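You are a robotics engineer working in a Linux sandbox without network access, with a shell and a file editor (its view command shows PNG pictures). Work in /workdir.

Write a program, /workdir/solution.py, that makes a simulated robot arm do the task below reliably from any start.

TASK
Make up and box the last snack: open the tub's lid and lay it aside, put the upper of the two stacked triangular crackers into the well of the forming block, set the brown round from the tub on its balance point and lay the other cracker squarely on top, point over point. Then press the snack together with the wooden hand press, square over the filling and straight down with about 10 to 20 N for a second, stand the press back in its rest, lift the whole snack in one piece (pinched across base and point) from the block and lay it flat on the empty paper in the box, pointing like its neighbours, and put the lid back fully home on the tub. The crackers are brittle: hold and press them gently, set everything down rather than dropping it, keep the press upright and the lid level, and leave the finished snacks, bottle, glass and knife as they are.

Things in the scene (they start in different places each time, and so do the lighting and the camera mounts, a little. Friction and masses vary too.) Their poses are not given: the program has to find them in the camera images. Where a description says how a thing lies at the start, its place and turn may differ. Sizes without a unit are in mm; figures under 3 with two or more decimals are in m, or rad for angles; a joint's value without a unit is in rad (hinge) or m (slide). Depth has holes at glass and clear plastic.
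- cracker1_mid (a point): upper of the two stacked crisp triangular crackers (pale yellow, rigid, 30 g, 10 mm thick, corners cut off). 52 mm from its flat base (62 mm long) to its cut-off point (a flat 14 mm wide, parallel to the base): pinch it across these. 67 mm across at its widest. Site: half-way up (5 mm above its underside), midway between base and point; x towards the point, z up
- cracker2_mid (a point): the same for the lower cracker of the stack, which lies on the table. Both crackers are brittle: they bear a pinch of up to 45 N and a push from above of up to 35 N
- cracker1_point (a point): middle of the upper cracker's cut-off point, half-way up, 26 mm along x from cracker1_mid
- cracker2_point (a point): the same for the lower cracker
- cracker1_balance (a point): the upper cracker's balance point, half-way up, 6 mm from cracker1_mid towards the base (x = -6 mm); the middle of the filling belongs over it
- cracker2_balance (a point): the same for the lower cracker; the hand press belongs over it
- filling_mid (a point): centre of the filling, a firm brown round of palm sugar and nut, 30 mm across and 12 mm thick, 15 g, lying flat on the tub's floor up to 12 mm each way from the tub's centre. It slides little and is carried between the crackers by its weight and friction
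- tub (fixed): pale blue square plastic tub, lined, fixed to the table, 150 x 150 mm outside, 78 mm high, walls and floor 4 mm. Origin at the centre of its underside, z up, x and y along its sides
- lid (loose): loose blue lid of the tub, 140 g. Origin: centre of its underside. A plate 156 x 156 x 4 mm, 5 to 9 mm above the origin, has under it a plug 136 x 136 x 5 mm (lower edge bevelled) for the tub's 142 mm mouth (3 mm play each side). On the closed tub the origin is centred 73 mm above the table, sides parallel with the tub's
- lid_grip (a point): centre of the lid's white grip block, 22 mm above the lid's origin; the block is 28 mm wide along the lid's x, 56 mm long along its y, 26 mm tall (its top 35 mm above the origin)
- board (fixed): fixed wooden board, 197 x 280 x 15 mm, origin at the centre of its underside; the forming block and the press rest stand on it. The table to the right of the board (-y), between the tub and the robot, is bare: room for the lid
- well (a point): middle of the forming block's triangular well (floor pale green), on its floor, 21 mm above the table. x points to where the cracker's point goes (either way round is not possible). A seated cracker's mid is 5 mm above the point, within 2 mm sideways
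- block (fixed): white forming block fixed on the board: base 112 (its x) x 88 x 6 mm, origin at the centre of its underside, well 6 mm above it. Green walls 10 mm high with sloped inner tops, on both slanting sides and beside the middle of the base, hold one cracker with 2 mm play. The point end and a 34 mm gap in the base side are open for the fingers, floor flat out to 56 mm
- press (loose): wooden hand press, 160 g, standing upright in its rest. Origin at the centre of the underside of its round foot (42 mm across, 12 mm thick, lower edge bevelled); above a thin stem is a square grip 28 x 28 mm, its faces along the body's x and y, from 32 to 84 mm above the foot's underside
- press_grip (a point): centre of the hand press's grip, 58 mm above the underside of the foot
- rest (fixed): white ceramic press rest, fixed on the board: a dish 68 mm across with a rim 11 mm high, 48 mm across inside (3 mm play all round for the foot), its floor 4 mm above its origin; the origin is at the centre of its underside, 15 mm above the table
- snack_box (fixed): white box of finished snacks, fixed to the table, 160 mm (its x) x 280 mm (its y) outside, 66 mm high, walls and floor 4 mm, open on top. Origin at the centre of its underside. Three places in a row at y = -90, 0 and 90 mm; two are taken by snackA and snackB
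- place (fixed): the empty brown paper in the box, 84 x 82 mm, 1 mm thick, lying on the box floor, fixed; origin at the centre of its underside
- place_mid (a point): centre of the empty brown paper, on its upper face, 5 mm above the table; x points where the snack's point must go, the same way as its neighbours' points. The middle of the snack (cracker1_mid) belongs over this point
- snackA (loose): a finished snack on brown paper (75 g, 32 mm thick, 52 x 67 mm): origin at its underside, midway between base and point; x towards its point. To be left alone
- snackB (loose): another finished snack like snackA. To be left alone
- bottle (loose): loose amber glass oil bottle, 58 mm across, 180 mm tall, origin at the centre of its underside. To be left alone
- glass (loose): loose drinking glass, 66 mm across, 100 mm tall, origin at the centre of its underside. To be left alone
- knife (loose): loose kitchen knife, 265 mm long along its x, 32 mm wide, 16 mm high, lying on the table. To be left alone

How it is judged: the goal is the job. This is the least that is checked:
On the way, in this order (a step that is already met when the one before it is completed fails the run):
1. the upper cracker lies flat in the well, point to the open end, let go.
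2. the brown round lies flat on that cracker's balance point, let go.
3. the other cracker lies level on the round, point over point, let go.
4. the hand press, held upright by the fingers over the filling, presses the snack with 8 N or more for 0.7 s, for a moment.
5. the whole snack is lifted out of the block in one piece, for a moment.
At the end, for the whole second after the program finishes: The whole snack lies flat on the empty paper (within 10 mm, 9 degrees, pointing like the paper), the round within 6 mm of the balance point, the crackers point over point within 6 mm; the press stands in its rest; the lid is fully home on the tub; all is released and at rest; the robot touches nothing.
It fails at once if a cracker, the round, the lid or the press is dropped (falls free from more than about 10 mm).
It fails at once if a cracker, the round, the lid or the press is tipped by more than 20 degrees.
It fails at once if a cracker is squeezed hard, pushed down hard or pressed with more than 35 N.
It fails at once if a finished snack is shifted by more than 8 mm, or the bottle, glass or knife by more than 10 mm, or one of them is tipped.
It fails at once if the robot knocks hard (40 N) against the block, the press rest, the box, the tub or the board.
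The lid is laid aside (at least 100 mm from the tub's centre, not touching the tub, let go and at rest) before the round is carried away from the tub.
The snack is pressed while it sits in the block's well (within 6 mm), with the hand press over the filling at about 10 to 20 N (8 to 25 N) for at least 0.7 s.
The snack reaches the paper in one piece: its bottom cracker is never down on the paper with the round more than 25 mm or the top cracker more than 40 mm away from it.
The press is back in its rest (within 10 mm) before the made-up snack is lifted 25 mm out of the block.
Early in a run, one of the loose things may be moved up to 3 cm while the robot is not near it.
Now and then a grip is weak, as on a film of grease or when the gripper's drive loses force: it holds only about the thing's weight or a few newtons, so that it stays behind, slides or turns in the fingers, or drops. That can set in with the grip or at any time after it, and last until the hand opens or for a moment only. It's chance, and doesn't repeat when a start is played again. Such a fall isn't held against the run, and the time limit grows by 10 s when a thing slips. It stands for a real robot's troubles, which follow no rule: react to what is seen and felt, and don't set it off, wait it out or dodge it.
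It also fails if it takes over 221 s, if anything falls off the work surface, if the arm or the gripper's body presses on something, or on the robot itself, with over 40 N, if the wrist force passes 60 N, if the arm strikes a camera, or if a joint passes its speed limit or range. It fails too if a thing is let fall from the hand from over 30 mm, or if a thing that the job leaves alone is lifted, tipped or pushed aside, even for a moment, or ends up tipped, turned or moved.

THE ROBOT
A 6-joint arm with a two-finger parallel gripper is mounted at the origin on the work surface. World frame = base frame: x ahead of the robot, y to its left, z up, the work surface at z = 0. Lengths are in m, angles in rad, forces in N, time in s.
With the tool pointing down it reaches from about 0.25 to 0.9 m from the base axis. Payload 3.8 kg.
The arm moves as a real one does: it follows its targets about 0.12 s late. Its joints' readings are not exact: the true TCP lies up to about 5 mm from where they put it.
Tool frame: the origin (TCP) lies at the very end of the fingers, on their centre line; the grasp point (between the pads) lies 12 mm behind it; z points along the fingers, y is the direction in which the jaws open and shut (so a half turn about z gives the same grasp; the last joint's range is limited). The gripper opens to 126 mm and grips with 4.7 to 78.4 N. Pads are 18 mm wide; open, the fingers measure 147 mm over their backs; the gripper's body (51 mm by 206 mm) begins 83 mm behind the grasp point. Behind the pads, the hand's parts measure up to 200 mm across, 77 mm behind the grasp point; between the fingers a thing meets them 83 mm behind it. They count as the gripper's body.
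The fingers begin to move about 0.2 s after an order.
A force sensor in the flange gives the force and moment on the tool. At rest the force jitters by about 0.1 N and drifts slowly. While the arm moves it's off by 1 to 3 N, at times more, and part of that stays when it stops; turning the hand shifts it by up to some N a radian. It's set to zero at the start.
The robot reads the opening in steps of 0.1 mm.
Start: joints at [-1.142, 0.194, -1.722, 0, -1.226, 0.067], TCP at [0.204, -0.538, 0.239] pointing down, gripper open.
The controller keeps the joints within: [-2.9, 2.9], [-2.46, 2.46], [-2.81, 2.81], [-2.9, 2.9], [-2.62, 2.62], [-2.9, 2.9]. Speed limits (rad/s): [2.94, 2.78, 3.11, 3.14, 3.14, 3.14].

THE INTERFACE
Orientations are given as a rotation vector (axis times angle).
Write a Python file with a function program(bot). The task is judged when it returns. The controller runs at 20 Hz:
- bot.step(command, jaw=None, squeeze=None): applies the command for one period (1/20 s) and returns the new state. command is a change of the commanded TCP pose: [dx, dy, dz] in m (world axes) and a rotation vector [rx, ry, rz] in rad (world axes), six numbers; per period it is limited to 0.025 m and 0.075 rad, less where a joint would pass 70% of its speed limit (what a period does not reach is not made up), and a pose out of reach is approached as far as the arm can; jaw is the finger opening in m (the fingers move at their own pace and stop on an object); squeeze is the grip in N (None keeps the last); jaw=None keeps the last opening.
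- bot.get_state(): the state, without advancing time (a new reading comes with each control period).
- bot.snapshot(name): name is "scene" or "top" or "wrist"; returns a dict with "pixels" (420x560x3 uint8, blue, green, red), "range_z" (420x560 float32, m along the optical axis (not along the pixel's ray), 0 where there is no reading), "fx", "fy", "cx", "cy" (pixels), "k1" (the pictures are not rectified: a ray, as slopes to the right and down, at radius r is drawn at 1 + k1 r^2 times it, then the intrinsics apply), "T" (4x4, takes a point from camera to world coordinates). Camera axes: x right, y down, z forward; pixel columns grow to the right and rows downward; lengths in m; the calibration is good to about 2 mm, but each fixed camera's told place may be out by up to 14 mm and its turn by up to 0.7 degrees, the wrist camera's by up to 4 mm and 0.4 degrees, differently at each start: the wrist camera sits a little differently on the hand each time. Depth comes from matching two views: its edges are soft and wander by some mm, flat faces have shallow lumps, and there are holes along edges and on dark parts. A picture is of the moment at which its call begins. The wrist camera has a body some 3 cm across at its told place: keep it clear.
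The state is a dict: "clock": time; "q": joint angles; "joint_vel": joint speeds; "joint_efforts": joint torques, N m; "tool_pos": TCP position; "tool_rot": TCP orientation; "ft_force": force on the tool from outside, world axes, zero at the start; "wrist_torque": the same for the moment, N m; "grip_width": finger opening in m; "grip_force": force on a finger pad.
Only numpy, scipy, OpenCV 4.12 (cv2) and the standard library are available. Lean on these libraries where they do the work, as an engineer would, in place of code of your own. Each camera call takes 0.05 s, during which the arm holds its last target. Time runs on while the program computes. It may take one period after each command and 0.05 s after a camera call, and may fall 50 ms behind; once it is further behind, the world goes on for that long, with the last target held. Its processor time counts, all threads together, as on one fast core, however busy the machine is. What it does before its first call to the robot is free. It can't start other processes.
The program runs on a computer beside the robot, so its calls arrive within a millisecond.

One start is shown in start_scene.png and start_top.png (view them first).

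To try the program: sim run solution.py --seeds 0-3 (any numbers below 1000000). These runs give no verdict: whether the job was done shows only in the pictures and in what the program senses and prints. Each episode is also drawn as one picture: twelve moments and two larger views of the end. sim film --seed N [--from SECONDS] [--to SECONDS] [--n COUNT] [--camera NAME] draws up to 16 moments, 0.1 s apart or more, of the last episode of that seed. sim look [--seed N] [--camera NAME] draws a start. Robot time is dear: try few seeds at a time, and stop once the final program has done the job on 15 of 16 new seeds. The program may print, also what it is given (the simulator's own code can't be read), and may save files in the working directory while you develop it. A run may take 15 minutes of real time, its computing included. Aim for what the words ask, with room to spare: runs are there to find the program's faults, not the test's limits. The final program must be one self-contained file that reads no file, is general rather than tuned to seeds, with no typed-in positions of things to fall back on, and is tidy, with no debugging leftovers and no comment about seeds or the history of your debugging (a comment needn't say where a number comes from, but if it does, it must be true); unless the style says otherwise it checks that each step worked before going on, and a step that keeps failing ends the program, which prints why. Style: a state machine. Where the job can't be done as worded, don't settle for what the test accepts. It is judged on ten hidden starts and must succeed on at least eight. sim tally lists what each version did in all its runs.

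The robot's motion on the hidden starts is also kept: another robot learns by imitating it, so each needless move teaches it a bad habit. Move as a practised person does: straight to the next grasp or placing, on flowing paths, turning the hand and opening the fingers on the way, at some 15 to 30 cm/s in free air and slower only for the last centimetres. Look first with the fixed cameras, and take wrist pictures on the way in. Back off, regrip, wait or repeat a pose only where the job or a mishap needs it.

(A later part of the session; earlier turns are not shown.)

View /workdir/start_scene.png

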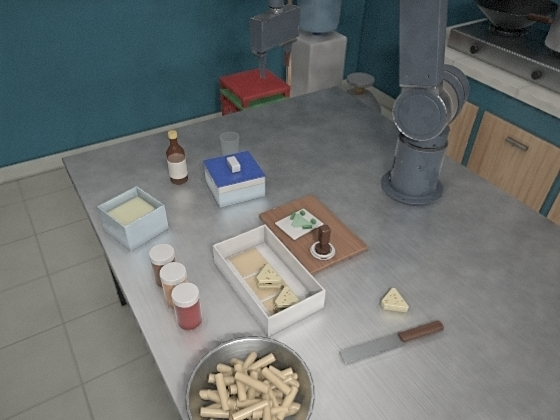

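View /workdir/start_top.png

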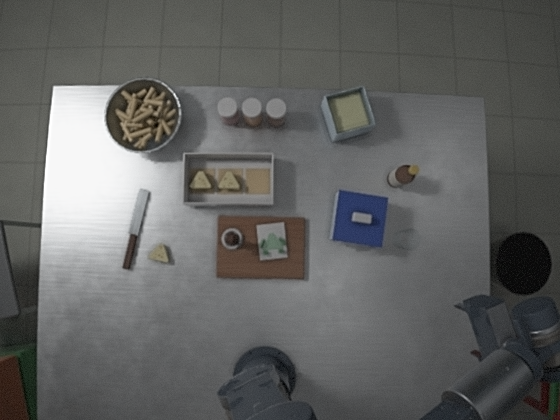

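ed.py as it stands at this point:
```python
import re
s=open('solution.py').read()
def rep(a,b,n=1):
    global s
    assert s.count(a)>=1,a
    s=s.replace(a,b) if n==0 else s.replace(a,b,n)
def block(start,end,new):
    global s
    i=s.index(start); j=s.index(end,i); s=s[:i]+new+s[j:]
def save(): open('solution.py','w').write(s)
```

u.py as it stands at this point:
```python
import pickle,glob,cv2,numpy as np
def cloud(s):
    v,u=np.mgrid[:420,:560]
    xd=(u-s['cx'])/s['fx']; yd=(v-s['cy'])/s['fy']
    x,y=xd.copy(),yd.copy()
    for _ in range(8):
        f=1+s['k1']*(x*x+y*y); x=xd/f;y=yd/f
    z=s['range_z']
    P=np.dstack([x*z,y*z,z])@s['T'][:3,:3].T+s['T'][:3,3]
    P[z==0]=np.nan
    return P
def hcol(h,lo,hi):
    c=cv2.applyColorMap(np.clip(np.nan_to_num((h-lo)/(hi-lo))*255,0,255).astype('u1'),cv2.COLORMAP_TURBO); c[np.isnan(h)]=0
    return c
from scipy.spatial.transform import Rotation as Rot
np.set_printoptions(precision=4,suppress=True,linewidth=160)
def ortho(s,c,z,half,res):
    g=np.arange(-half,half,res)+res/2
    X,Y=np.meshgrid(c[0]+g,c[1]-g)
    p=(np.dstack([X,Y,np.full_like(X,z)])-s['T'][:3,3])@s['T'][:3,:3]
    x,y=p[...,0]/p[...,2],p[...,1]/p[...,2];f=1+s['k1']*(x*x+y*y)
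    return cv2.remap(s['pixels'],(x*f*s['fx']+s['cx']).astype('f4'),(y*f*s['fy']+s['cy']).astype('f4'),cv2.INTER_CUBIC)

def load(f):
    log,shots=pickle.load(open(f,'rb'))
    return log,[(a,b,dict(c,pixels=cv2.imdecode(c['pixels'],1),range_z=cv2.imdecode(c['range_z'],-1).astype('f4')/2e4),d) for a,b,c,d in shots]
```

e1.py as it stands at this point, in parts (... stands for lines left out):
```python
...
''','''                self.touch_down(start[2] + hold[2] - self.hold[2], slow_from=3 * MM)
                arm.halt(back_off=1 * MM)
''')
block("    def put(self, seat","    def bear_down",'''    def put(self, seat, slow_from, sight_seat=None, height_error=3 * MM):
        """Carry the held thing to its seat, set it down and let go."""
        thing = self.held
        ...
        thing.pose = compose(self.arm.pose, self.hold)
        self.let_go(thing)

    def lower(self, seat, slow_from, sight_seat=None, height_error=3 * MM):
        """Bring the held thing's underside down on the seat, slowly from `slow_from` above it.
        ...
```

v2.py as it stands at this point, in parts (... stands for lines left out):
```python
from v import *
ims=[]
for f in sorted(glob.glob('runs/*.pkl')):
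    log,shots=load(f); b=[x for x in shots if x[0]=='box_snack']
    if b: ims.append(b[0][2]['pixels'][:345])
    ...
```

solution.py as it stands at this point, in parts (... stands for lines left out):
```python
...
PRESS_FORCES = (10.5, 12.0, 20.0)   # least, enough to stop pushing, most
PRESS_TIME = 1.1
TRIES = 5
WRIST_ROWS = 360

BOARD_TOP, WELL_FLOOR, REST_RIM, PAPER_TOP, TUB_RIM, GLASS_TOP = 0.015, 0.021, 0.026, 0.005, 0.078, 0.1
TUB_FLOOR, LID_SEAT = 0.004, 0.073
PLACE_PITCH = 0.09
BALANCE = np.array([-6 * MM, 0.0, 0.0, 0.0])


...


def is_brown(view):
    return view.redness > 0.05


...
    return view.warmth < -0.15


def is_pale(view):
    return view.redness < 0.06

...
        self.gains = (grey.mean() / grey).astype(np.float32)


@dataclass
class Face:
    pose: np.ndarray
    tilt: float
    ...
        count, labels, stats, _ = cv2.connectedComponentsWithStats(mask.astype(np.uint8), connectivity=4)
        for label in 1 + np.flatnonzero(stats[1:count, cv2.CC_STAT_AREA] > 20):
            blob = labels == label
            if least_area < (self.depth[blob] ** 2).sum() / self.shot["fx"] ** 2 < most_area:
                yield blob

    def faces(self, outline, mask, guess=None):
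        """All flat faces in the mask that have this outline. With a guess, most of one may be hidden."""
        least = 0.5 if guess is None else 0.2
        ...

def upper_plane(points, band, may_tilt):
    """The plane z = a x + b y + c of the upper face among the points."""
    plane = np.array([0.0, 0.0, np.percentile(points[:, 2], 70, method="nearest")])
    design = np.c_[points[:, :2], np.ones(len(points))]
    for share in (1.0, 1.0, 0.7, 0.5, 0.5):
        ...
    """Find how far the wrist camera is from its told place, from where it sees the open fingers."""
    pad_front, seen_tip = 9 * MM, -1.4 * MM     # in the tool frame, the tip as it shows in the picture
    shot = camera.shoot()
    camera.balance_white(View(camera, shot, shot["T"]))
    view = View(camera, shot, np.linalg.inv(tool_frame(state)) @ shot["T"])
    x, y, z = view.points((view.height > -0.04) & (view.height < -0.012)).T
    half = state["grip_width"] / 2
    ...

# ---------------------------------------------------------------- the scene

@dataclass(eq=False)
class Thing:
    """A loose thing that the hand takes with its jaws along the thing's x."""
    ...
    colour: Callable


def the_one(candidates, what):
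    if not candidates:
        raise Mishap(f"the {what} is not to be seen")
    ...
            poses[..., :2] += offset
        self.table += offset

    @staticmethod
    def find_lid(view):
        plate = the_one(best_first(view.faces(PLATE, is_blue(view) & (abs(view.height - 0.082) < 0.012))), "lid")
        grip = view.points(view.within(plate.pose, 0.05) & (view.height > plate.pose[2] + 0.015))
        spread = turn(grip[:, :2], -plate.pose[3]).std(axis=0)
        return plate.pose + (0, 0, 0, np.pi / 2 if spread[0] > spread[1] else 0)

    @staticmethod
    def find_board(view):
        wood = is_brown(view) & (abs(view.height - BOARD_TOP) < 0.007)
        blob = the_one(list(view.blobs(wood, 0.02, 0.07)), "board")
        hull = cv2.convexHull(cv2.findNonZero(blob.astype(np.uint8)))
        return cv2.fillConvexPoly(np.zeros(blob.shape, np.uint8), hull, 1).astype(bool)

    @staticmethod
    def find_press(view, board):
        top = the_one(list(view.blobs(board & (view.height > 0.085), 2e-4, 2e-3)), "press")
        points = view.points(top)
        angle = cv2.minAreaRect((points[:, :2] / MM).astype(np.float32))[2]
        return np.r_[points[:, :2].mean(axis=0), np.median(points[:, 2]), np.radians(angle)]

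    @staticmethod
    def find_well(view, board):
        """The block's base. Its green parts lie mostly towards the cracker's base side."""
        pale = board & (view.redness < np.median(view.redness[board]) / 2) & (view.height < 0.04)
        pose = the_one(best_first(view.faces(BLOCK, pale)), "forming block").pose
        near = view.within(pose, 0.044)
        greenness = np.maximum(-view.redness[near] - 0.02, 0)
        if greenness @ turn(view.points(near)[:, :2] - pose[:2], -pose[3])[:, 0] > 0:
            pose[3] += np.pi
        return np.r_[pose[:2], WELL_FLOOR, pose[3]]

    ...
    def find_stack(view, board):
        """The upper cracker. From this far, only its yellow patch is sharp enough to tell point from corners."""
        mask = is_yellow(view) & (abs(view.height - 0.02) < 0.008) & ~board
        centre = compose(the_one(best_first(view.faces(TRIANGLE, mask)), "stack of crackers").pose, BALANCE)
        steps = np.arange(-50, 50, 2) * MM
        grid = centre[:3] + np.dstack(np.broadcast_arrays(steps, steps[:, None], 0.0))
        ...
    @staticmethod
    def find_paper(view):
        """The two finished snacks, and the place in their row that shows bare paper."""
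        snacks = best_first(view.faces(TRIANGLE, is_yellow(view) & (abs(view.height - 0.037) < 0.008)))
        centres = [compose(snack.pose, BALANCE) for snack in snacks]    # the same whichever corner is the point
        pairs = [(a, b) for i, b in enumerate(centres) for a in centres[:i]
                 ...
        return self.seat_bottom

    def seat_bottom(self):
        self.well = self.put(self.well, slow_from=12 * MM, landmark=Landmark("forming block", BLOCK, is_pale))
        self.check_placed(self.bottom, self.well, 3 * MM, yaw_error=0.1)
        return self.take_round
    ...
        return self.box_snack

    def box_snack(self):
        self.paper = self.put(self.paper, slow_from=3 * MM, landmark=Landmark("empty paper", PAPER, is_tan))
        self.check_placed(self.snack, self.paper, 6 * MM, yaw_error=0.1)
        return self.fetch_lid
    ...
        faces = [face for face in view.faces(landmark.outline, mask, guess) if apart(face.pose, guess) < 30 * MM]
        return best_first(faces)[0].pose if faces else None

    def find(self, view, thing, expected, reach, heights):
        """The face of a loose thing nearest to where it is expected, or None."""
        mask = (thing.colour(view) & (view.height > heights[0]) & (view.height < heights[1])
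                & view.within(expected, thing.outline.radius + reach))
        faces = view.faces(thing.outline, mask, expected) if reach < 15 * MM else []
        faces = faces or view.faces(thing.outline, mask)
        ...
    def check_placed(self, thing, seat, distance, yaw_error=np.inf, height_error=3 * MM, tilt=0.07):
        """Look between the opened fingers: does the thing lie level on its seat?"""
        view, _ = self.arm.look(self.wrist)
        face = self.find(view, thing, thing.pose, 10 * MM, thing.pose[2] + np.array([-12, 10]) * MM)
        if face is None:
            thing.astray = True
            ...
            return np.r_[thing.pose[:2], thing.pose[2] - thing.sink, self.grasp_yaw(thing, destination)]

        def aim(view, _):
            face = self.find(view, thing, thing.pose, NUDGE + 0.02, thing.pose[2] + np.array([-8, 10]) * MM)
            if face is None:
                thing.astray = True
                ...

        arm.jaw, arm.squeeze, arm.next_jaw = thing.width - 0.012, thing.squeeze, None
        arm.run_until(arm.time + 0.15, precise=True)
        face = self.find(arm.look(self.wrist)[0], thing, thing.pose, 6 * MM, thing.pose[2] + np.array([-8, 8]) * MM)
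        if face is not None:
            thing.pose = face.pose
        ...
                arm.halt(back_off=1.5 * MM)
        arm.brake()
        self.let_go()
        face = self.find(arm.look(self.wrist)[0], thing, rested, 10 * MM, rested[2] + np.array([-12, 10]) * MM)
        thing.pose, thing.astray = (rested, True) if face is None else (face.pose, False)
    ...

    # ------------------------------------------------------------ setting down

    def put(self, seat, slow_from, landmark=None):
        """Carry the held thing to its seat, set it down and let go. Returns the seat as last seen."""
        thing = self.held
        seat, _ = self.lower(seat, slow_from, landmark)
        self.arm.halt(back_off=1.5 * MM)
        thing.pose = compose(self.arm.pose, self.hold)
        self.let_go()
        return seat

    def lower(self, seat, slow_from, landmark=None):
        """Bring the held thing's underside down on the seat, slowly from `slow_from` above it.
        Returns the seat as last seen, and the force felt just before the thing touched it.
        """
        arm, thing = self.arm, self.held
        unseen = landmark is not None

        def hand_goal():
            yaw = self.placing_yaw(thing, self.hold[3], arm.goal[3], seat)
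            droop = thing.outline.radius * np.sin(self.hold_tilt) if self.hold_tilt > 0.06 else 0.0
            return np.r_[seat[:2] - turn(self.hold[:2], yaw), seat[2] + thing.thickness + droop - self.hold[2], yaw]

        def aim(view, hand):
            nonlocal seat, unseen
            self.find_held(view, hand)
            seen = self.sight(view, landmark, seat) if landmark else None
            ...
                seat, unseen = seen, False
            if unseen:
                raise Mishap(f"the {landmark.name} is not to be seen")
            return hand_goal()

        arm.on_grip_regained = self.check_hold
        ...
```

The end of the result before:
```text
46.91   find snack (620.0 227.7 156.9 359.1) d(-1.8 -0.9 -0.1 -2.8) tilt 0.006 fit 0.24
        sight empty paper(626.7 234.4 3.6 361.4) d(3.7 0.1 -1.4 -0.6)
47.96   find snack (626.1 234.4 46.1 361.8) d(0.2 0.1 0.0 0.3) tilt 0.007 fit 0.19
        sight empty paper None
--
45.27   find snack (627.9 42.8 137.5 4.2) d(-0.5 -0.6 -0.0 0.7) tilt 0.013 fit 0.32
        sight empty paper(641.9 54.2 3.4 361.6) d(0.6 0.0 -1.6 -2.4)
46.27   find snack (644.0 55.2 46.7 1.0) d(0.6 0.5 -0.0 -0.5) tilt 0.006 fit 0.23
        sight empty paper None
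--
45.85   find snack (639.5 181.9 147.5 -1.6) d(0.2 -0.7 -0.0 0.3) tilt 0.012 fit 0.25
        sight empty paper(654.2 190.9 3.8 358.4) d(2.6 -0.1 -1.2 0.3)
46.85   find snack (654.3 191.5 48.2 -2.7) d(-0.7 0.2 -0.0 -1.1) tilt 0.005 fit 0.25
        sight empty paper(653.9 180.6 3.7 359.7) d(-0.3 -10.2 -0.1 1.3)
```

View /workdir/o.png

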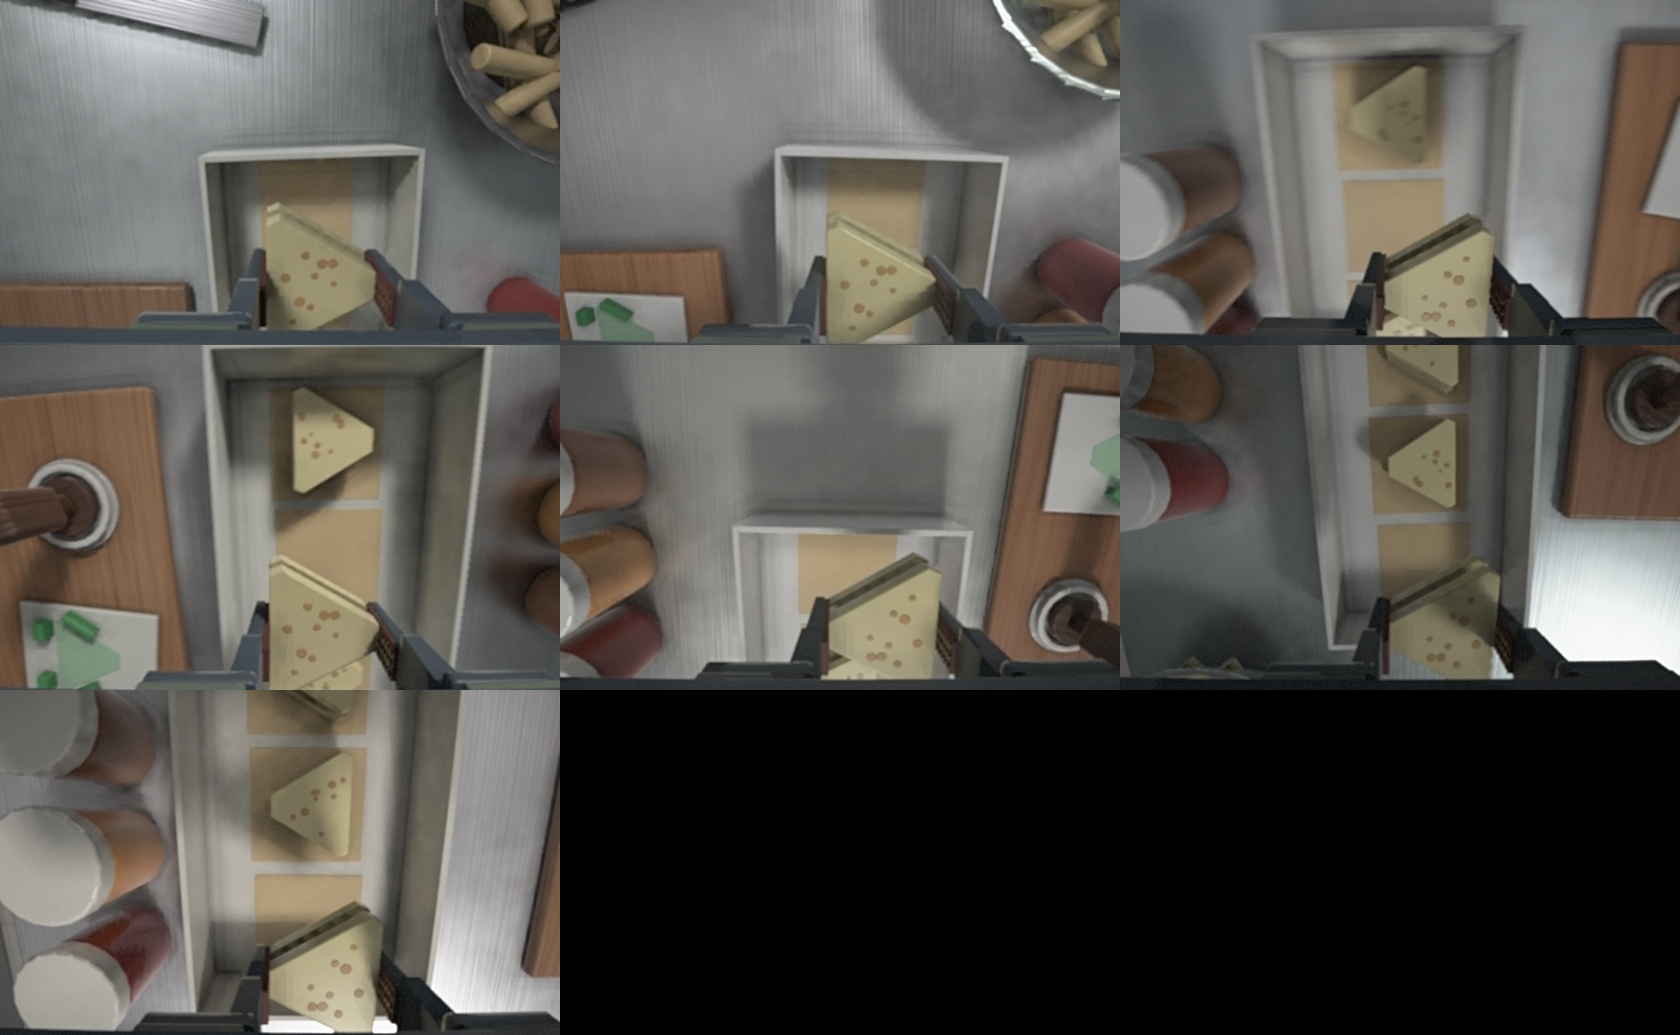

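```bash
cd /workdir; cp solution.py old_solution.py; cat > e9.py <<'E'
from ed import *
block("    def faces(self,","        covered = ",'''    def faces(self, outline, mask, guess=None, whole=False):
        """All flat faces in the mask that have this outline. With a guess, most of one may be hidden.

        Glare washes colour out, so unless the mask is `whole` it only seeds a face, which then spreads by depth.
        """
        least = (0.5 if guess is None else 0.2) * outline.area
        found = []
        for blob in self.blobs(mask & ~self.hand, least if whole else 1e-4, 4 * outline.area):
            for patch in [blob] if whole else [self.spread(blob, outline), blob]:
                face = self.measure(outline, patch, guess) if self.area(patch) > least else None
                if face is not None and face.misfit < 1.0:
                    found.append(face)
                    break
        return found

    def area(self, mask):
        return (self.depth[mask] ** 2).sum() / self.shot["fx"] ** 2

    def height_above(self, plane):
        return self.height - (self.x * float(plane[0]) + self.y * float(plane[1]) + float(plane[2]))

    def spread(self, blob, outline):
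        """The flat patch of which the blob is a part. It stops at the well's green walls."""
        points = self.points(blob)
        plane = upper_plane(points, FLATNESS, may_tilt=True)
        flat = ((abs(self.height_above(plane)) < FLATNESS) & ~self.hand & ~is_green(self)
                & self.within(points.mean(axis=0), 2 * outline.radius))
        labels = cv2.connectedComponents(flat.astype(np.uint8), connectivity=4)[1]
        counts = np.bincount(labels[blob & flat], minlength=1)
        return labels == counts.argmax() if counts.any() else blob

    def measure(self, outline, blob, guess):
        """Fit a plane to the blob's upper face, and the outline to the part of its edge that is in view."""
        pixel = float(np.median(self.depth[blob])) / self.shot["fx"]
        band, noise = (FLATNESS, max(0.8 * MM, pixel)) if self.close_up else (6 * MM, 2 * MM)
        plane = upper_plane(self.points(blob), band, may_tilt=self.close_up)
        above = self.height_above(plane)
        face = (blob & (abs(above) < band)).astype(np.uint8)
''')
rep("if least_area < (self.depth[blob] ** 2).sum() / self.shot[\"fx\"] ** 2 < most_area:","if least_area < self.area(blob) < most_area:")
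rep('''    plane = np.array([0.0, 0.0, np.percentile''','''    points = points[::1 + len(points) // 1500]
    plane = np.array([0.0, 0.0, np.percentile''')
rep("WRIST_ROWS = 360","WRIST_ROWS = 360\nFLATNESS = 2.5 * MM         # depth scatter allowed within one face in a wrist picture")
rep('''def is_pale(view):''','''def is_green(view):
    return (view.redness < -0.05) & (view.warmth > -0.1)


def is_pale(view):''')
rep("view.redness > 0.05","view.redness > 0.04")
rep("view.faces(PLATE, is_blue(view) & (abs(view.height - 0.082) < 0.012))), \"lid\")","view.faces(PLATE, mask, whole=True)), \"lid\")")
rep('''        plate = the_one(''','''        mask = is_blue(view) & (abs(view.height - 0.082) < 0.012)
        plate = the_one(''')
rep("view.faces(BLOCK, pale)","view.faces(BLOCK, pale, whole=True)")
rep('''        centre = compose(the_one(best_first(view.faces(TRIANGLE, mask)), "stack of crackers").pose, BALANCE)''','''        cracker = the_one(best_first(view.faces(TRIANGLE, mask, whole=True)), "stack of crackers")
        centre = compose(cracker.pose, BALANCE)''')
rep('''        snacks = best_first(view.faces(TRIANGLE, is_yellow(view) & (abs(view.height - 0.037) < 0.008)))''','''        snacks = best_first(view.faces(TRIANGLE, is_yellow(view) & (abs(view.height - 0.037) < 0.008), whole=True))''')
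block("@dataclass\nclass Landmark:","def the_one","")
block("    @staticmethod\n    def sight(","    def find(self",'''    @staticmethod
    def sight(view, outline, colour, guess):
        """The exact pose of a fixed face that lies near the guess and may be partly hidden, or None."""
        mask = colour(view) & (abs(view.height - guess[2]) < 7 * MM) & view.within(guess, outline.radius + 25 * MM)
        faces = [face for face in view.faces(outline, mask, guess, whole=True) if apart(face.pose, guess) < 30 * MM]
        return best_first(faces)[0].pose if faces else None

    def sight_well(self, view, guess):
        return self.sight(view, BLOCK, is_pale, guess)

    def sight_paper(self, view, guess):
        """At an end of the row the box's end wall may hide the paper's edge, so its rim stands in for that."""
        paper = self.sight(view, PAPER, is_tan, guess)
        if paper is None:
            return None
        rim = view.points((abs(view.height - float(paper[2] - PAPER_TOP + BOX_RIM)) < 2.5 * MM) & ~view.hand)
        x, y = turn(rim[:, :2] - paper[:2], -paper[3]).T
        end_wall = y[(abs(x) < 0.06) & (abs(abs(y) - END_WALL) < 0.02)]
        if len(end_wall) > 150:
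            seen_at = np.median(end_wall)
            paper = compose(paper, np.array([0.0, seen_at - np.sign(seen_at) * END_WALL, 0.0, 0.0]))
        return paper

''')
rep("PLACE_PITCH = 0.09","PLACE_PITCH = 0.09\nBOX_RIM, END_WALL = 0.066, 0.048    # the end wall's middle lies this far from an outer place")
rep('landmark=Landmark("forming block", BLOCK, is_pale)','sight_seat=self.sight_well')
rep('landmark=Landmark("empty paper", PAPER, is_tan)','sight_seat=self.sight_paper')
rep("landmark=None","sight_seat=None",0); rep("slow_from, landmark)","slow_from, sight_seat)")
block("        unseen = landmark","        def hand_goal","        sighted = False\n\n")
block("            nonlocal seat, unseen","            return hand_goal()",'''            nonlocal seat, sighted
            self.find_held(view, hand)
            if sight_seat:
                seen = sight_seat(view, seat)
                if seen is not None and (not sighted or apart(seen, seat) < 4 * MM):    # later pictures only refine
                    seat, sighted = seen, True
                if not sighted:
                    raise Mishap(f"the place for the {thing.name} is not to be seen")
''')
rep('''        mask = (thing.colour(view) & (view.height > heights[0]) & (view.height < heights[1])
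                & view.within(expected, thing.outline.radius + reach))''','''        likely = thing.colour(view) & view.within(expected, thing.outline.radius + reach)
        mask = (likely | view.within(expected, 10 * MM)) & (view.height > heights[0]) & (view.height < heights[1])''')
rep("np.array([-12, 10]) * MM","np.array([-7, 10]) * MM",0)
rep("np.array([-8, 10]) * MM","np.array([-7, 10]) * MM")
rep("np.array([-8, 8]) * MM","np.array([-7, 7]) * MM")
rep('''    camera.balance_white(View(camera, shot, shot["T"]))
''','')
save()
E
python3 e9.py; cat > replay.py <<'E'
from u import *
import solution as S, old_solution as O, re, time
cv2.setNumThreads(1)
class B:
    def __init__(s,d): s.d=d
    def snapshot(s,n): return s.d[n]
    def get_state(s): return s.st
T=[];n=0
for f in sorted(glob.glob('runs/*.pkl')):
    log,shots=load(f); b=B({'wrist':shots[1][2],'top':shots[0][2]}); b.st=shots[1][3]; J=S.Job(b); S.calibrate_wrist(J.wrist,shots[1][3]); L=S.Layout(S.levelled_view(J.top))
    things={t.name:t for t in (J.lid,J.bottom,J.cover,J.round,J.press,J.snack)}; prev=None
    for line in open(f[:-3]+'txt'):
        nums=lambda s:np.array([float(x) for x in s.split()])*[1e-3,1e-3,1e-3,1/57.3]
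        m=re.match(r'([\d.]+) +find ([a-z ]+) (None|\((.*?)\) d\((.*?)\))',line)
        if m:
            t=float(m[1]); tag,_,s,st=max([x for x in shots if x[3]['clock']<t-.04],key=lambda x:x[3]['clock']); b.d['wrist']=s
            th=things[m[2]]; t0=time.process_time(); v=S.wrist_view(J.wrist,st); old=None if m[3]=='None' else nums(m[4])
            exp=np.r_[st['tool_pos']+[0,0,th.sink],prev[3]] if old is None else old-nums(m[5])
            first=st['grip_width']>th.width+.018 and st['tool_pos'][2]>exp[2]+th.knob
            r=J.find(v,th,exp,.05 if first else .01,exp[2]+np.array([-.007,.01])); T.append(time.process_time()-t0); n+=1
            if old is not None: prev=old
            if r is None or old is None or abs(r.pose-old)[:3].max()>.0008 or abs(r.pose-old)[3]>.03+.06*(th is J.press) or r.misfit>.7:
                print(f[5:15],t,tag,th.name,None if r is None else ((r.pose-(exp if old is None else old))*[1e3,1e3,1e3,57.3],round(r.misfit,2)),'was None' if old is None else '')
        m=re.match(r' +sight (\w+) \w+(.*)',line)
        if m:
            k=re.match(r'\((.*?)\) d\((.*?)\)',m[2])
            if k: o=nums(k[1]); g=o-nums(k[2])
            else: g=o
            r=(J.sight_well if m[1]=='forming' else J.sight_paper)(v,g)
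            if m[1]!='forming' or r is None or abs(r-o)[:3].max()>.0005: print(f[5:15],m[1],None if r is None else (r*1e3)[:2],'change',None if r is None else ((r-o)*1e3)[:2])
print(n,np.percentile(T,[50,95,100]))
E
OMP_NUM_THREADS=1 python3 replay.py
```

```text
r225020692 2.81 survey lid None 
r225020692 4.81 take_lid lid None 
r225020692 6.51 take_lid lid None 
r225020692 7.11 park_lid lid None 
r225020692 8.46 park_lid lid None 
r225020692 11.41 park_lid upper cracker None 
r225020692 13.16 take_bottom upper cracker None 
r225020692 14.91 take_bottom upper cracker None 
r225020692 forming None change None
r225020692 15.56 seat_bottom upper cracker None 
r225020692 17.26 seat_bottom upper cracker None 
r225020692 18.61 seat_bottom round None 
r225020692 20.86 take_round round None 
r225020692 22.46 take_round round None 
r225020692 23.11 set_round round None 
r225020692 24.46 set_round round None 
r225020692 26.41 set_round other cracker None 
r225020692 28.06 take_cover other cracker None 
r225020692 29.81 take_cover other cracker None 
r225020692 30.41 lay_cover other cracker None 
r225020692 31.71 lay_cover other cracker None 
r225020692 32.71 lay_cover press (array([-0.9641,  1.2917,  0.439 , -0.2073]), np.float64(0.22)) 
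r225020692 34.66 take_press press None 
r225020692 35.46 take_press press None 
r225020692 36.16 press_snack press None 
r225020692 38.91 press_snack press (array([ 6.7867, -0.391 ,  4.6433,  1.346 ]), np.float64(0.3)) 
r225020692 39.71 press_snack press None 
r225020692 40.41 stand_press press None 
r225020692 42.06 stand_press press None 
r225020692 43.21 stand_press snack None 
r225020692 44.51 take_snack snack (array([ 0.6217, -0.8092, -0.0122, -0.0701]), np.float64(0.31)) 
r225020692 45.16 take_snack snack None 
r225020692 46.91 take_snack snack None 
r225020692 empty None change None
r225020692 47.96 box_snack snack None 
r225020692 empty [626.7343 233.8907] change [ 0.0343 -0.5093]
r225020692 49.11 box_snack snack (array([ 0.6554, -0.1137, 10.375 ,  0.2882]), np.float64(0.19)) 
r225020692 51.96 box_snack lid None 
r225020692 53.71 fetch_lid lid None 
r225020692 55.31 fetch_lid lid None 
r225020692 56.01 close_tub lid None 
r225020692 57.61 close_tub lid None 
r225024595 2.1 survey lid None 
r225024595 4.05 take_lid lid None 
r225024595 5.15 take_lid lid None 
r225024595 6.25 park_lid lid None 
r225024595 7.5 park_lid lid None 
r225024595 10.05 park_lid upper cracker None 
r225024595 11.75 take_bottom upper cracker None 
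r225024595 12.9 take_bottom upper cracker None 
r225024595 forming None change None
r225024595 13.6 seat_bottom upper cracker None 
r225024595 15.55 seat_bottom upper cracker None 
r225024595 18.85 seat_bottom round None 
r225024595 20.4 take_round round (array([ 0.1091, -2.1505,  0.2283,  0.    ]), np.float64(0.3)) 
r225024595 21.05 take_round round None 
r225024595 23.1 take_round round None 
r225024595 23.7 set_round round None 
r225024595 25.1 set_round round None 
r225024595 26.4 set_round other cracker None 
r225024595 28.1 take_cover other cracker None 
r225024595 29.25 take_cover other cracker None 
r225024595 29.9 lay_cover other cracker None 
r225024595 30.95 lay_cover other cracker None 
r225024595 31.95 lay_cover press None 
r225024595 33.2 take_press press (array([ 0.754 , -1.0081,  0.2497,  3.1656]), np.float64(0.54)) 
r225024595 33.85 take_press press None 
r225024595 34.7 take_press press None 
r225024595 35.4 press_snack press None 
r225024595 38.25 press_snack press (array([ 7.1104,  1.8827,  4.3128, -2.3071]), np.float64(0.31)) 
r225024595 39.1 press_snack press None 
r225024595 39.8 stand_press press None 
r225024595 41.4 stand_press press (array([ 0.3626, -0.194 ,  4.2586,  2.0072]), np.float64(0.18)) 
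r225024595 42.6 stand_press snack (array([-1.8762, -0.4053, -0.7062,  1.0949]), np.float64(0.25)) 
r225024595 43.9 take_snack snack (array([ 0.4343, -0.9452,  0.0019, -0.606 ]), np.float64(0.42)) 
r225024595 44.55 take_snack snack None 
r225024595 45.85 take_snack snack None 
r225024595 empty None change None
r225024595 46.85 box_snack snack None 
r225024595 empty [654.428  192.8423] change [ 0.528  12.2423]
r225024595 48.1 box_snack snack None 
r225024595 50.85 box_snack lid None 
r225024595 52.65 fetch_lid lid None 
r225024595 53.95 fetch_lid lid None 
r225024595 54.85 close_tub lid None 
r225024595 56.25 close_tub lid None 
r225056324 2.27 survey lid None 
r225056324 3.62 take_lid lid (array([ 1.3144, -0.8822, -0.0565, -0.1939]), np.float64(0.65)) 
r225056324 4.27 take_lid lid (array([ 1.8506, -1.6605, -7.4501,  0.2079]), np.float64(0.33)) 
r225056324 5.47 take_lid lid None 
r225056324 6.22 park_lid lid None 
r225056324 7.57 park_lid lid None 
r225056324 10.37 park_lid upper cracker None 
r225056324 12.12 take_bottom upper cracker None 
r225056324 13.97 take_bottom upper cracker None 
r225056324 forming None change None
r225056324 14.62 seat_bottom upper cracker None 
r225056324 forming [419.6898 -30.9325] change [ 0.2898 -1.9325]
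r225056324 16.42 seat_bottom upper cracker None 
r225056324 18.02 seat_bottom round None 
r225056324 19.57 take_round round (array([ 0.7629, -2.7962, -0.0721,  0.    ]), np.float64(0.36)) 
r225056324 20.22 take_round round None 
r225056324 22.02 take_round round None 
r225056324 22.72 set_round round None 
r225056324 24.12 set_round round None 
r225056324 26.07 set_round other cracker None 
r225056324 27.12 take_cover other cracker (array([ 0.8054,  0.3672, -0.2123,  0.0548]), np.float64(0.37)) 
r225056324 27.77 take_cover other cracker None 
r225056324 29.62 take_cover other cracker None 
r225056324 30.22 lay_cover other cracker None 
r225056324 31.52 lay_cover other cracker None 
r225056324 32.57 lay_cover press None 
r225056324 34.57 take_press press None 
r225056324 35.42 take_press press None 
r225056324 36.07 press_snack press None 
r225056324 38.82 press_snack press (array([ 7.4584,  0.9336,  6.6245, -1.648 ]), np.float64(0.4)) 
r225056324 39.67 press_snack press None 
r225056324 40.32 stand_press press None 
r225056324 41.97 stand_press press (array([ 0.4112, -0.7985,  4.307 , -2.5999]), np.float64(0.19)) 
r225056324 43.17 stand_press snack (array([0.2873, 2.9454, 0.6942, 0.8865]), np.float64(0.31)) 
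r225056324 44.47 take_snack snack (array([ 1.0479, -2.8761, -0.014 , -1.0181]), np.float64(0.35)) 
r225056324 45.12 take_snack snack None 
r225056324 46.42 take_snack snack None 
r225056324 empty None change None
r225056324 47.32 box_snack snack None 
r225056324 empty [686.9493  17.9599] change [ 2.8493 -0.4401]
r225056324 48.27 box_snack snack None 
r225056324 50.42 box_snack lid None 
r225056324 51.62 fetch_lid lid (array([-0.6816, -2.2203, -0.0957, -0.1564]), np.float64(0.48)) 
r225056324 52.27 fetch_lid lid None 
r225056324 53.57 fetch_lid lid None 
r225056324 54.47 close_tub lid None 
r225056324 55.82 close_tub lid None 
r225093553 2.1 survey lid None 
r225093553 4.05 take_lid lid None 
r225093553 5.9 take_lid lid None 
r225093553 6.5 park_lid lid None 
r225093553 7.8 park_lid lid None 
r225093553 10.5 park_lid upper cracker None 
r225093553 12.15 take_bottom upper cracker None 
r225093553 13.85 take_bottom upper cracker None 
r225093553 forming None change None
r225093553 14.45 seat_bottom upper cracker None 
r225093553 forming [434.9584 -48.5311] change [ 0.2584 -0.7311]
r225093553 16.25 seat_bottom upper cracker None 
r225093553 17.5 seat_bottom round None 
r225093553 20.9 take_round round (array([ 0.1657, -2.1937,  0.1909,  0.    ]), np.float64(0.34)) 
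r225093553 22.45 take_round round (array([ 0.0454, -1.0731, -0.1683,  0.    ]), np.float64(0.32)) 
r225093553 23.1 take_round round None 
r225093553 24.6 take_round round None 
r225093553 25.3 set_round round None 
r225093553 26.65 set_round round None 
r225093553 28.5 set_round other cracker None 
r225093553 29.5 take_cover other cracker (array([ 0.8871,  0.8312, -0.1119, -0.3411]), np.float64(0.31)) 
r225093553 32.5 take_cover other cracker (array([ 3.5509,  1.79  , -5.1873, -0.6943]), np.float64(0.3)) 
r225093553 34.2 take_cover other cracker None 
r225093553 34.8 lay_cover other cracker None 
r225093553 36.05 lay_cover other cracker None 
r225093553 37.05 lay_cover press (array([-1.7373,  1.1981,  2.5404,  0.1702]), np.float64(0.34)) 
r225093553 39.15 take_press press None 
r225093553 40.0 take_press press None 
r225093553 40.65 press_snack press None 
r225093553 43.3 press_snack press (array([ 6.4378,  0.1865,  6.1733, -2.8954]), np.float64(0.36)) 
r225093553 44.1 press_snack press None 
r225093553 44.8 stand_press press None 
r225093553 46.4 stand_press press (array([0.0081, 0.0161, 1.4827, 1.2365]), np.float64(0.39)) 
r225093553 47.6 stand_press snack None 
r225093553 48.9 take_snack snack (array([ 0.2264, -1.6427, -0.0661, -0.1297]), np.float64(0.37)) 
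r225093553 49.55 take_snack snack None 
r225093553 50.65 take_snack snack None 
r225093553 empty None change None
r225093553 51.55 box_snack snack None 
r225093553 empty [636.624   21.1258] change [ 1.224  -0.4742]
r225093553 52.8 box_snack snack None 
r225093553 55.15 box_snack lid None 
r225093553 56.3 fetch_lid lid (array([-0.0821, -1.0311, -0.1601,  0.0197]), np.float64(0.44)) 
r225093553 56.95 fetch_lid lid None 
r225093553 58.8 fetch_lid lid None 
r225093553 59.4 close_tub lid None 
r225093553 61.0 close_tub lid None 
r225206189 1.91 survey lid None 
r225206189 4.01 take_lid lid (array([ 1.4718, -1.4122, -2.1477, -0.3413]), np.float64(0.38)) 
r225206189 5.81 take_lid lid (array([-1.3333,  0.1489,  2.3003,  0.1393]), np.float64(0.38)) 
r225206189 7.46 take_lid lid (array([ 2.9099, -2.8653, -6.8396, -0.2017]), np.float64(0.35)) 
r225206189 8.66 take_lid lid None 
r225206189 9.31 park_lid lid None 
r225206189 10.76 park_lid lid None 
r225206189 13.31 park_lid upper cracker None 
r225206189 15.01 take_bottom upper cracker None 
r225206189 16.51 take_bottom upper cracker None 
r225206189 forming None change None
r225206189 17.16 seat_bottom upper cracker None 
r225206189 19.21 seat_bottom upper cracker None 
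r225206189 20.61 seat_bottom round None 
r225206189 22.81 take_round round None 
r225206189 24.36 take_round round (array([ 0.6071, -0.0555,  0.2418,  0.    ]), np.float64(0.21)) was None
r225206189 25.06 set_round round (array([ 0.8902, -2.6015,  0.2738,  0.    ]), np.float64(0.39)) was None
r225206189 26.41 set_round round (array([0.3361, 0.2   , 0.2897, 0.    ]), np.float64(0.22)) was None
r225206189 30.06 take_round round None was None
r225206189 30.71 take_round round (array([ 0.7411, -0.3024, -0.1041,  0.    ]), np.float64(0.22)) was None
r225206189 30.76 take_round round (array([0.8634, 0.3284, 0.1128, 0.    ]), np.float64(0.31)) was None
r225206189 31.71 set_round round (array([0.4985, 0.1099, 0.1119, 0.    ]), np.float64(0.24)) was None
r225206189 32.96 set_round round (array([0.3994, 0.1523, 0.0841, 0.    ]), np.float64(0.24)) was None
r225206189 36.61 take_round round None was None
r225206189 37.26 take_round round (array([ 0.8127, -0.291 , -0.1821,  0.    ]), np.float64(0.27)) was None
r225206189 37.31 take_round round (array([0.8073, 0.1033, 0.0263, 0.    ]), np.float64(0.26)) was None
r225206189 38.26 set_round round (array([ 0.448 , -0.036 ,  0.0625,  0.    ]), np.float64(0.28)) was None
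r225206189 39.51 set_round round (array([0.3625, 0.0284, 0.0116, 0.    ]), np.float64(0.29)) was None
r225206189 43.16 take_round round None was None
r225206189 43.81 take_round round (array([ 0.7371,  0.1071, -0.1104,  0.    ]), np.float64(0.24)) was None
r225206189 43.86 take_round round (array([0.7818, 0.6392, 0.1289, 0.    ]), np.float64(0.23)) was None
r225206189 44.81 set_round round (array([0.3639, 0.529 , 0.1106, 0.    ]), np.float64(0.23)) was None
r225206189 46.11 set_round round (array([0.5128, 0.5366, 0.0907, 0.    ]), np.float64(0.3)) was None
r225206189 49.76 take_round round None was None
r225206189 50.41 take_round round (array([ 0.7519, -0.5385, -0.1366,  0.    ]), np.float64(0.26)) was None
r225206189 50.46 take_round round (array([0.718 , 0.34  , 0.0629, 0.    ]), np.float64(0.24)) was None
r225206189 51.41 set_round round (array([0.3299, 0.1513, 0.1266, 0.    ]), np.float64(0.28)) was None
r225206189 52.71 set_round round (array([ 0.5158, -0.0179,  0.0989,  0.    ]), np.float64(0.29)) was None
r225206851 1.98 survey lid None 
r225206851 3.92 take_lid lid (array([ 3.6363, -2.0502, -7.2372, -0.1262]), np.float64(0.36)) 
r225206851 5.22 take_lid lid None 
r225206851 5.83 park_lid lid None 
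r225206851 7.22 park_lid lid None 
r225206851 10.03 park_lid upper cracker None 
r225206851 11.82 take_bottom upper cracker None 
r225206851 13.57 take_bottom upper cracker None 
r225206851 forming None change None
r225206851 14.18 seat_bottom upper cracker None 
r225206851 15.97 seat_bottom upper cracker None 
r225206851 17.43 seat_bottom round None 
r225206851 19.77 take_round round None 
r225206851 21.48 take_round round None 
r225206851 22.18 set_round round None 
r225206851 23.32 set_round round None 
r225206851 25.18 set_round other cracker None 
r225206851 26.82 take_cover other cracker None 
r225206851 28.52 take_cover other cracker None 
r225206851 29.18 lay_cover other cracker None 
r225206851 30.38 lay_cover other cracker None 
r225206851 31.43 lay_cover press None 
r225206851 33.33 take_press press None 
r225206851 34.23 take_press press None 
r225206851 34.88 press_snack press None 
r225206851 37.62 press_snack press (array([ 7.9172,  0.1131,  6.2356, -0.7407]), np.float64(0.3)) 
r225206851 38.48 press_snack press None 
r225206851 39.17 stand_press press None 
r225206851 40.88 stand_press press (array([1.538 , 0.1582, 7.2512, 0.1284]), np.float64(0.28)) 
r225206851 42.12 stand_press snack (array([ 1.4245, -1.0485, -0.3016,  0.4977]), np.float64(0.33)) 
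r225206851 43.42 take_snack snack (array([ 0.9413,  0.1197,  0.1218, -0.4785]), np.float64(0.41)) 
r225206851 44.08 take_snack snack None 
r225206851 45.27 take_snack snack None 
r225206851 empty None change None
r225206851 46.27 box_snack snack None 
r225206851 empty [641.805   54.1042] change [-0.095  -0.0958]
r225206851 47.62 box_snack snack None 
r225206851 49.98 box_snack lid None 
r225206851 51.98 fetch_lid lid (array([-0.9826,  0.6287,  0.0534, -0.0462]), np.float64(0.29)) 
r225206851 54.23 fetch_lid lid None 
r225206851 55.62 fetch_lid lid None 
r225206851 56.52 close_tub lid None 
r225206851 57.88 close_tub lid None 
r225243966 2.11 survey lid None 
r225243966 4.06 take_lid lid None 
r225243966 5.26 take_lid lid None 
r225243966 5.86 park_lid lid None 
r225243966 7.21 park_lid lid None 
r225243966 9.86 park_lid upper cracker None 
r225243966 11.51 take_bottom upper cracker None 
r225243966 13.21 take_bottom upper cracker None 
r225243966 forming None change None
r225243966 13.81 seat_bottom upper cracker None 
r225243966 15.61 seat_bottom upper cracker None 
r225243966 16.91 seat_bottom round None 
r225243966 19.01 take_round round None 
r225243966 20.56 take_round round None 
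r225243966 21.01 set_round round (array([  7.2981, -21.1645,  -1.4928,   0.    ]), np.float64(0.44)) 
r225243966 21.96 set_round round None 
r225243966 23.16 set_round round None 
r225243966 25.01 set_round other cracker None 
r225243966 26.66 take_cover other cracker None 
r225243966 28.36 take_cover other cracker None 
r225243966 28.96 lay_cover other cracker None 
r225243966 30.26 lay_cover other cracker None 
r225243966 31.36 lay_cover press None 
r225243966 33.61 take_press press (array([-0.8956,  0.2329, -0.0452, -0.8363]), np.float64(0.44)) 
r225243966 35.86 take_press press (array([ 3.8085,  2.5886, -5.911 , -0.4758]), np.float64(0.42)) 
r225243966 36.66 take_press press None 
r225243966 37.31 press_snack press None 
r225243966 40.11 press_snack press (array([ 7.7739, -0.4661,  6.8161,  0.2366]), np.float64(0.28)) 
r225243966 40.91 press_snack press None 
r225243966 41.56 stand_press press None 
r225243966 43.16 stand_press press None 
r225243966 44.31 stand_press snack (array([ 1.4244,  0.3056,  0.3283, -0.1619]), np.float64(0.32)) 
r225243966 46.26 take_snack snack None 
r225243966 47.96 take_snack snack None 
r225243966 empty None change None
r225243966 49.01 box_snack snack None 
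r225243966 empty [635.7384 204.2789] change [ 0.3384 -0.6211]
r225243966 50.41 box_snack snack None 
r225243966 53.11 box_snack lid None 
r225243966 54.21 fetch_lid lid (array([-0.2244, -1.0374, -0.0305,  0.1023]), np.float64(0.48)) 
r225243966 54.86 fetch_lid lid None 
r225243966 56.16 fetch_lid lid None 
r225243966 57.11 close_tub lid None 
r225243966 58.51 close_tub lid None 
r225254993 2.38 survey lid None 
r225254993 4.33 take_lid lid (array([ 3.7515, -1.1604, -6.3622, -0.0676]), np.float64(0.34)) 
r225254993 5.93 take_lid lid None 
r225254993 6.53 park_lid lid None 
r225254993 7.83 park_lid lid None 
r225254993 10.38 park_lid upper cracker None 
r225254993 12.03 take_bottom upper cracker None 
r225254993 13.53 take_bottom upper cracker None 
r225254993 forming None change None
r225254993 14.13 seat_bottom upper cracker None 
r225254993 15.93 seat_bottom upper cracker None 
r225254993 17.68 seat_bottom round None 
r225254993 19.28 take_round round (array([-0.5342,  1.1659, -0.1886,  0.    ]), np.float64(0.4)) 
r225254993 19.93 take_round round None 
r225254993 21.93 take_round round None 
r225254993 22.63 set_round round None 
r225254993 23.83 set_round round None 
r225254993 25.38 set_round other cracker None 
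r225254993 27.03 take_cover other cracker None 
r225254993 28.53 take_cover other cracker None 
r225254993 29.18 lay_cover other cracker None 
r225254993 30.38 lay_cover other cracker None 
r225254993 31.43 lay_cover press None 
r225254993 33.48 take_press press None 
r225254993 34.33 take_press press None 
r225254993 34.98 press_snack press None 
r225254993 37.73 press_snack press (array([ 7.6254,  0.6274,  5.9636, -0.0618]), np.float64(0.42)) 
r225254993 38.53 press_snack press None 
r225254993 39.23 stand_press press None 
r225254993 40.88 stand_press press (array([ 1.1676,  0.159 ,  5.6351, -1.9761]), np.float64(0.23)) 
r225254993 42.08 stand_press snack (array([ 0.9153,  0.6101, -0.114 ,  0.0354]), np.float64(0.35)) 
r225254993 43.38 take_snack snack None was None
r225254993 44.03 take_snack snack (array([-0.579 , -0.2153,  0.1377,  0.2187]), np.float64(0.42)) was None
r225254993 45.53 take_snack snack None 
r225254993 empty None change None
r225254993 46.33 box_snack snack (array([ 0.175 , -0.0404,  0.1801,  0.131 ]), np.float64(0.37)) was None
r225254993 empty [699.404  108.9361] change [ 0.104  -2.9639]
r225254993 47.58 box_snack snack None 
r225254993 50.13 box_snack lid None 
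r225254993 51.98 fetch_lid lid None 
r225254993 53.78 fetch_lid lid None 
r225254993 54.48 close_tub lid None 
r225254993 56.08 close_tub lid None 
371 [0.0316 0.0908 0.2233]
```

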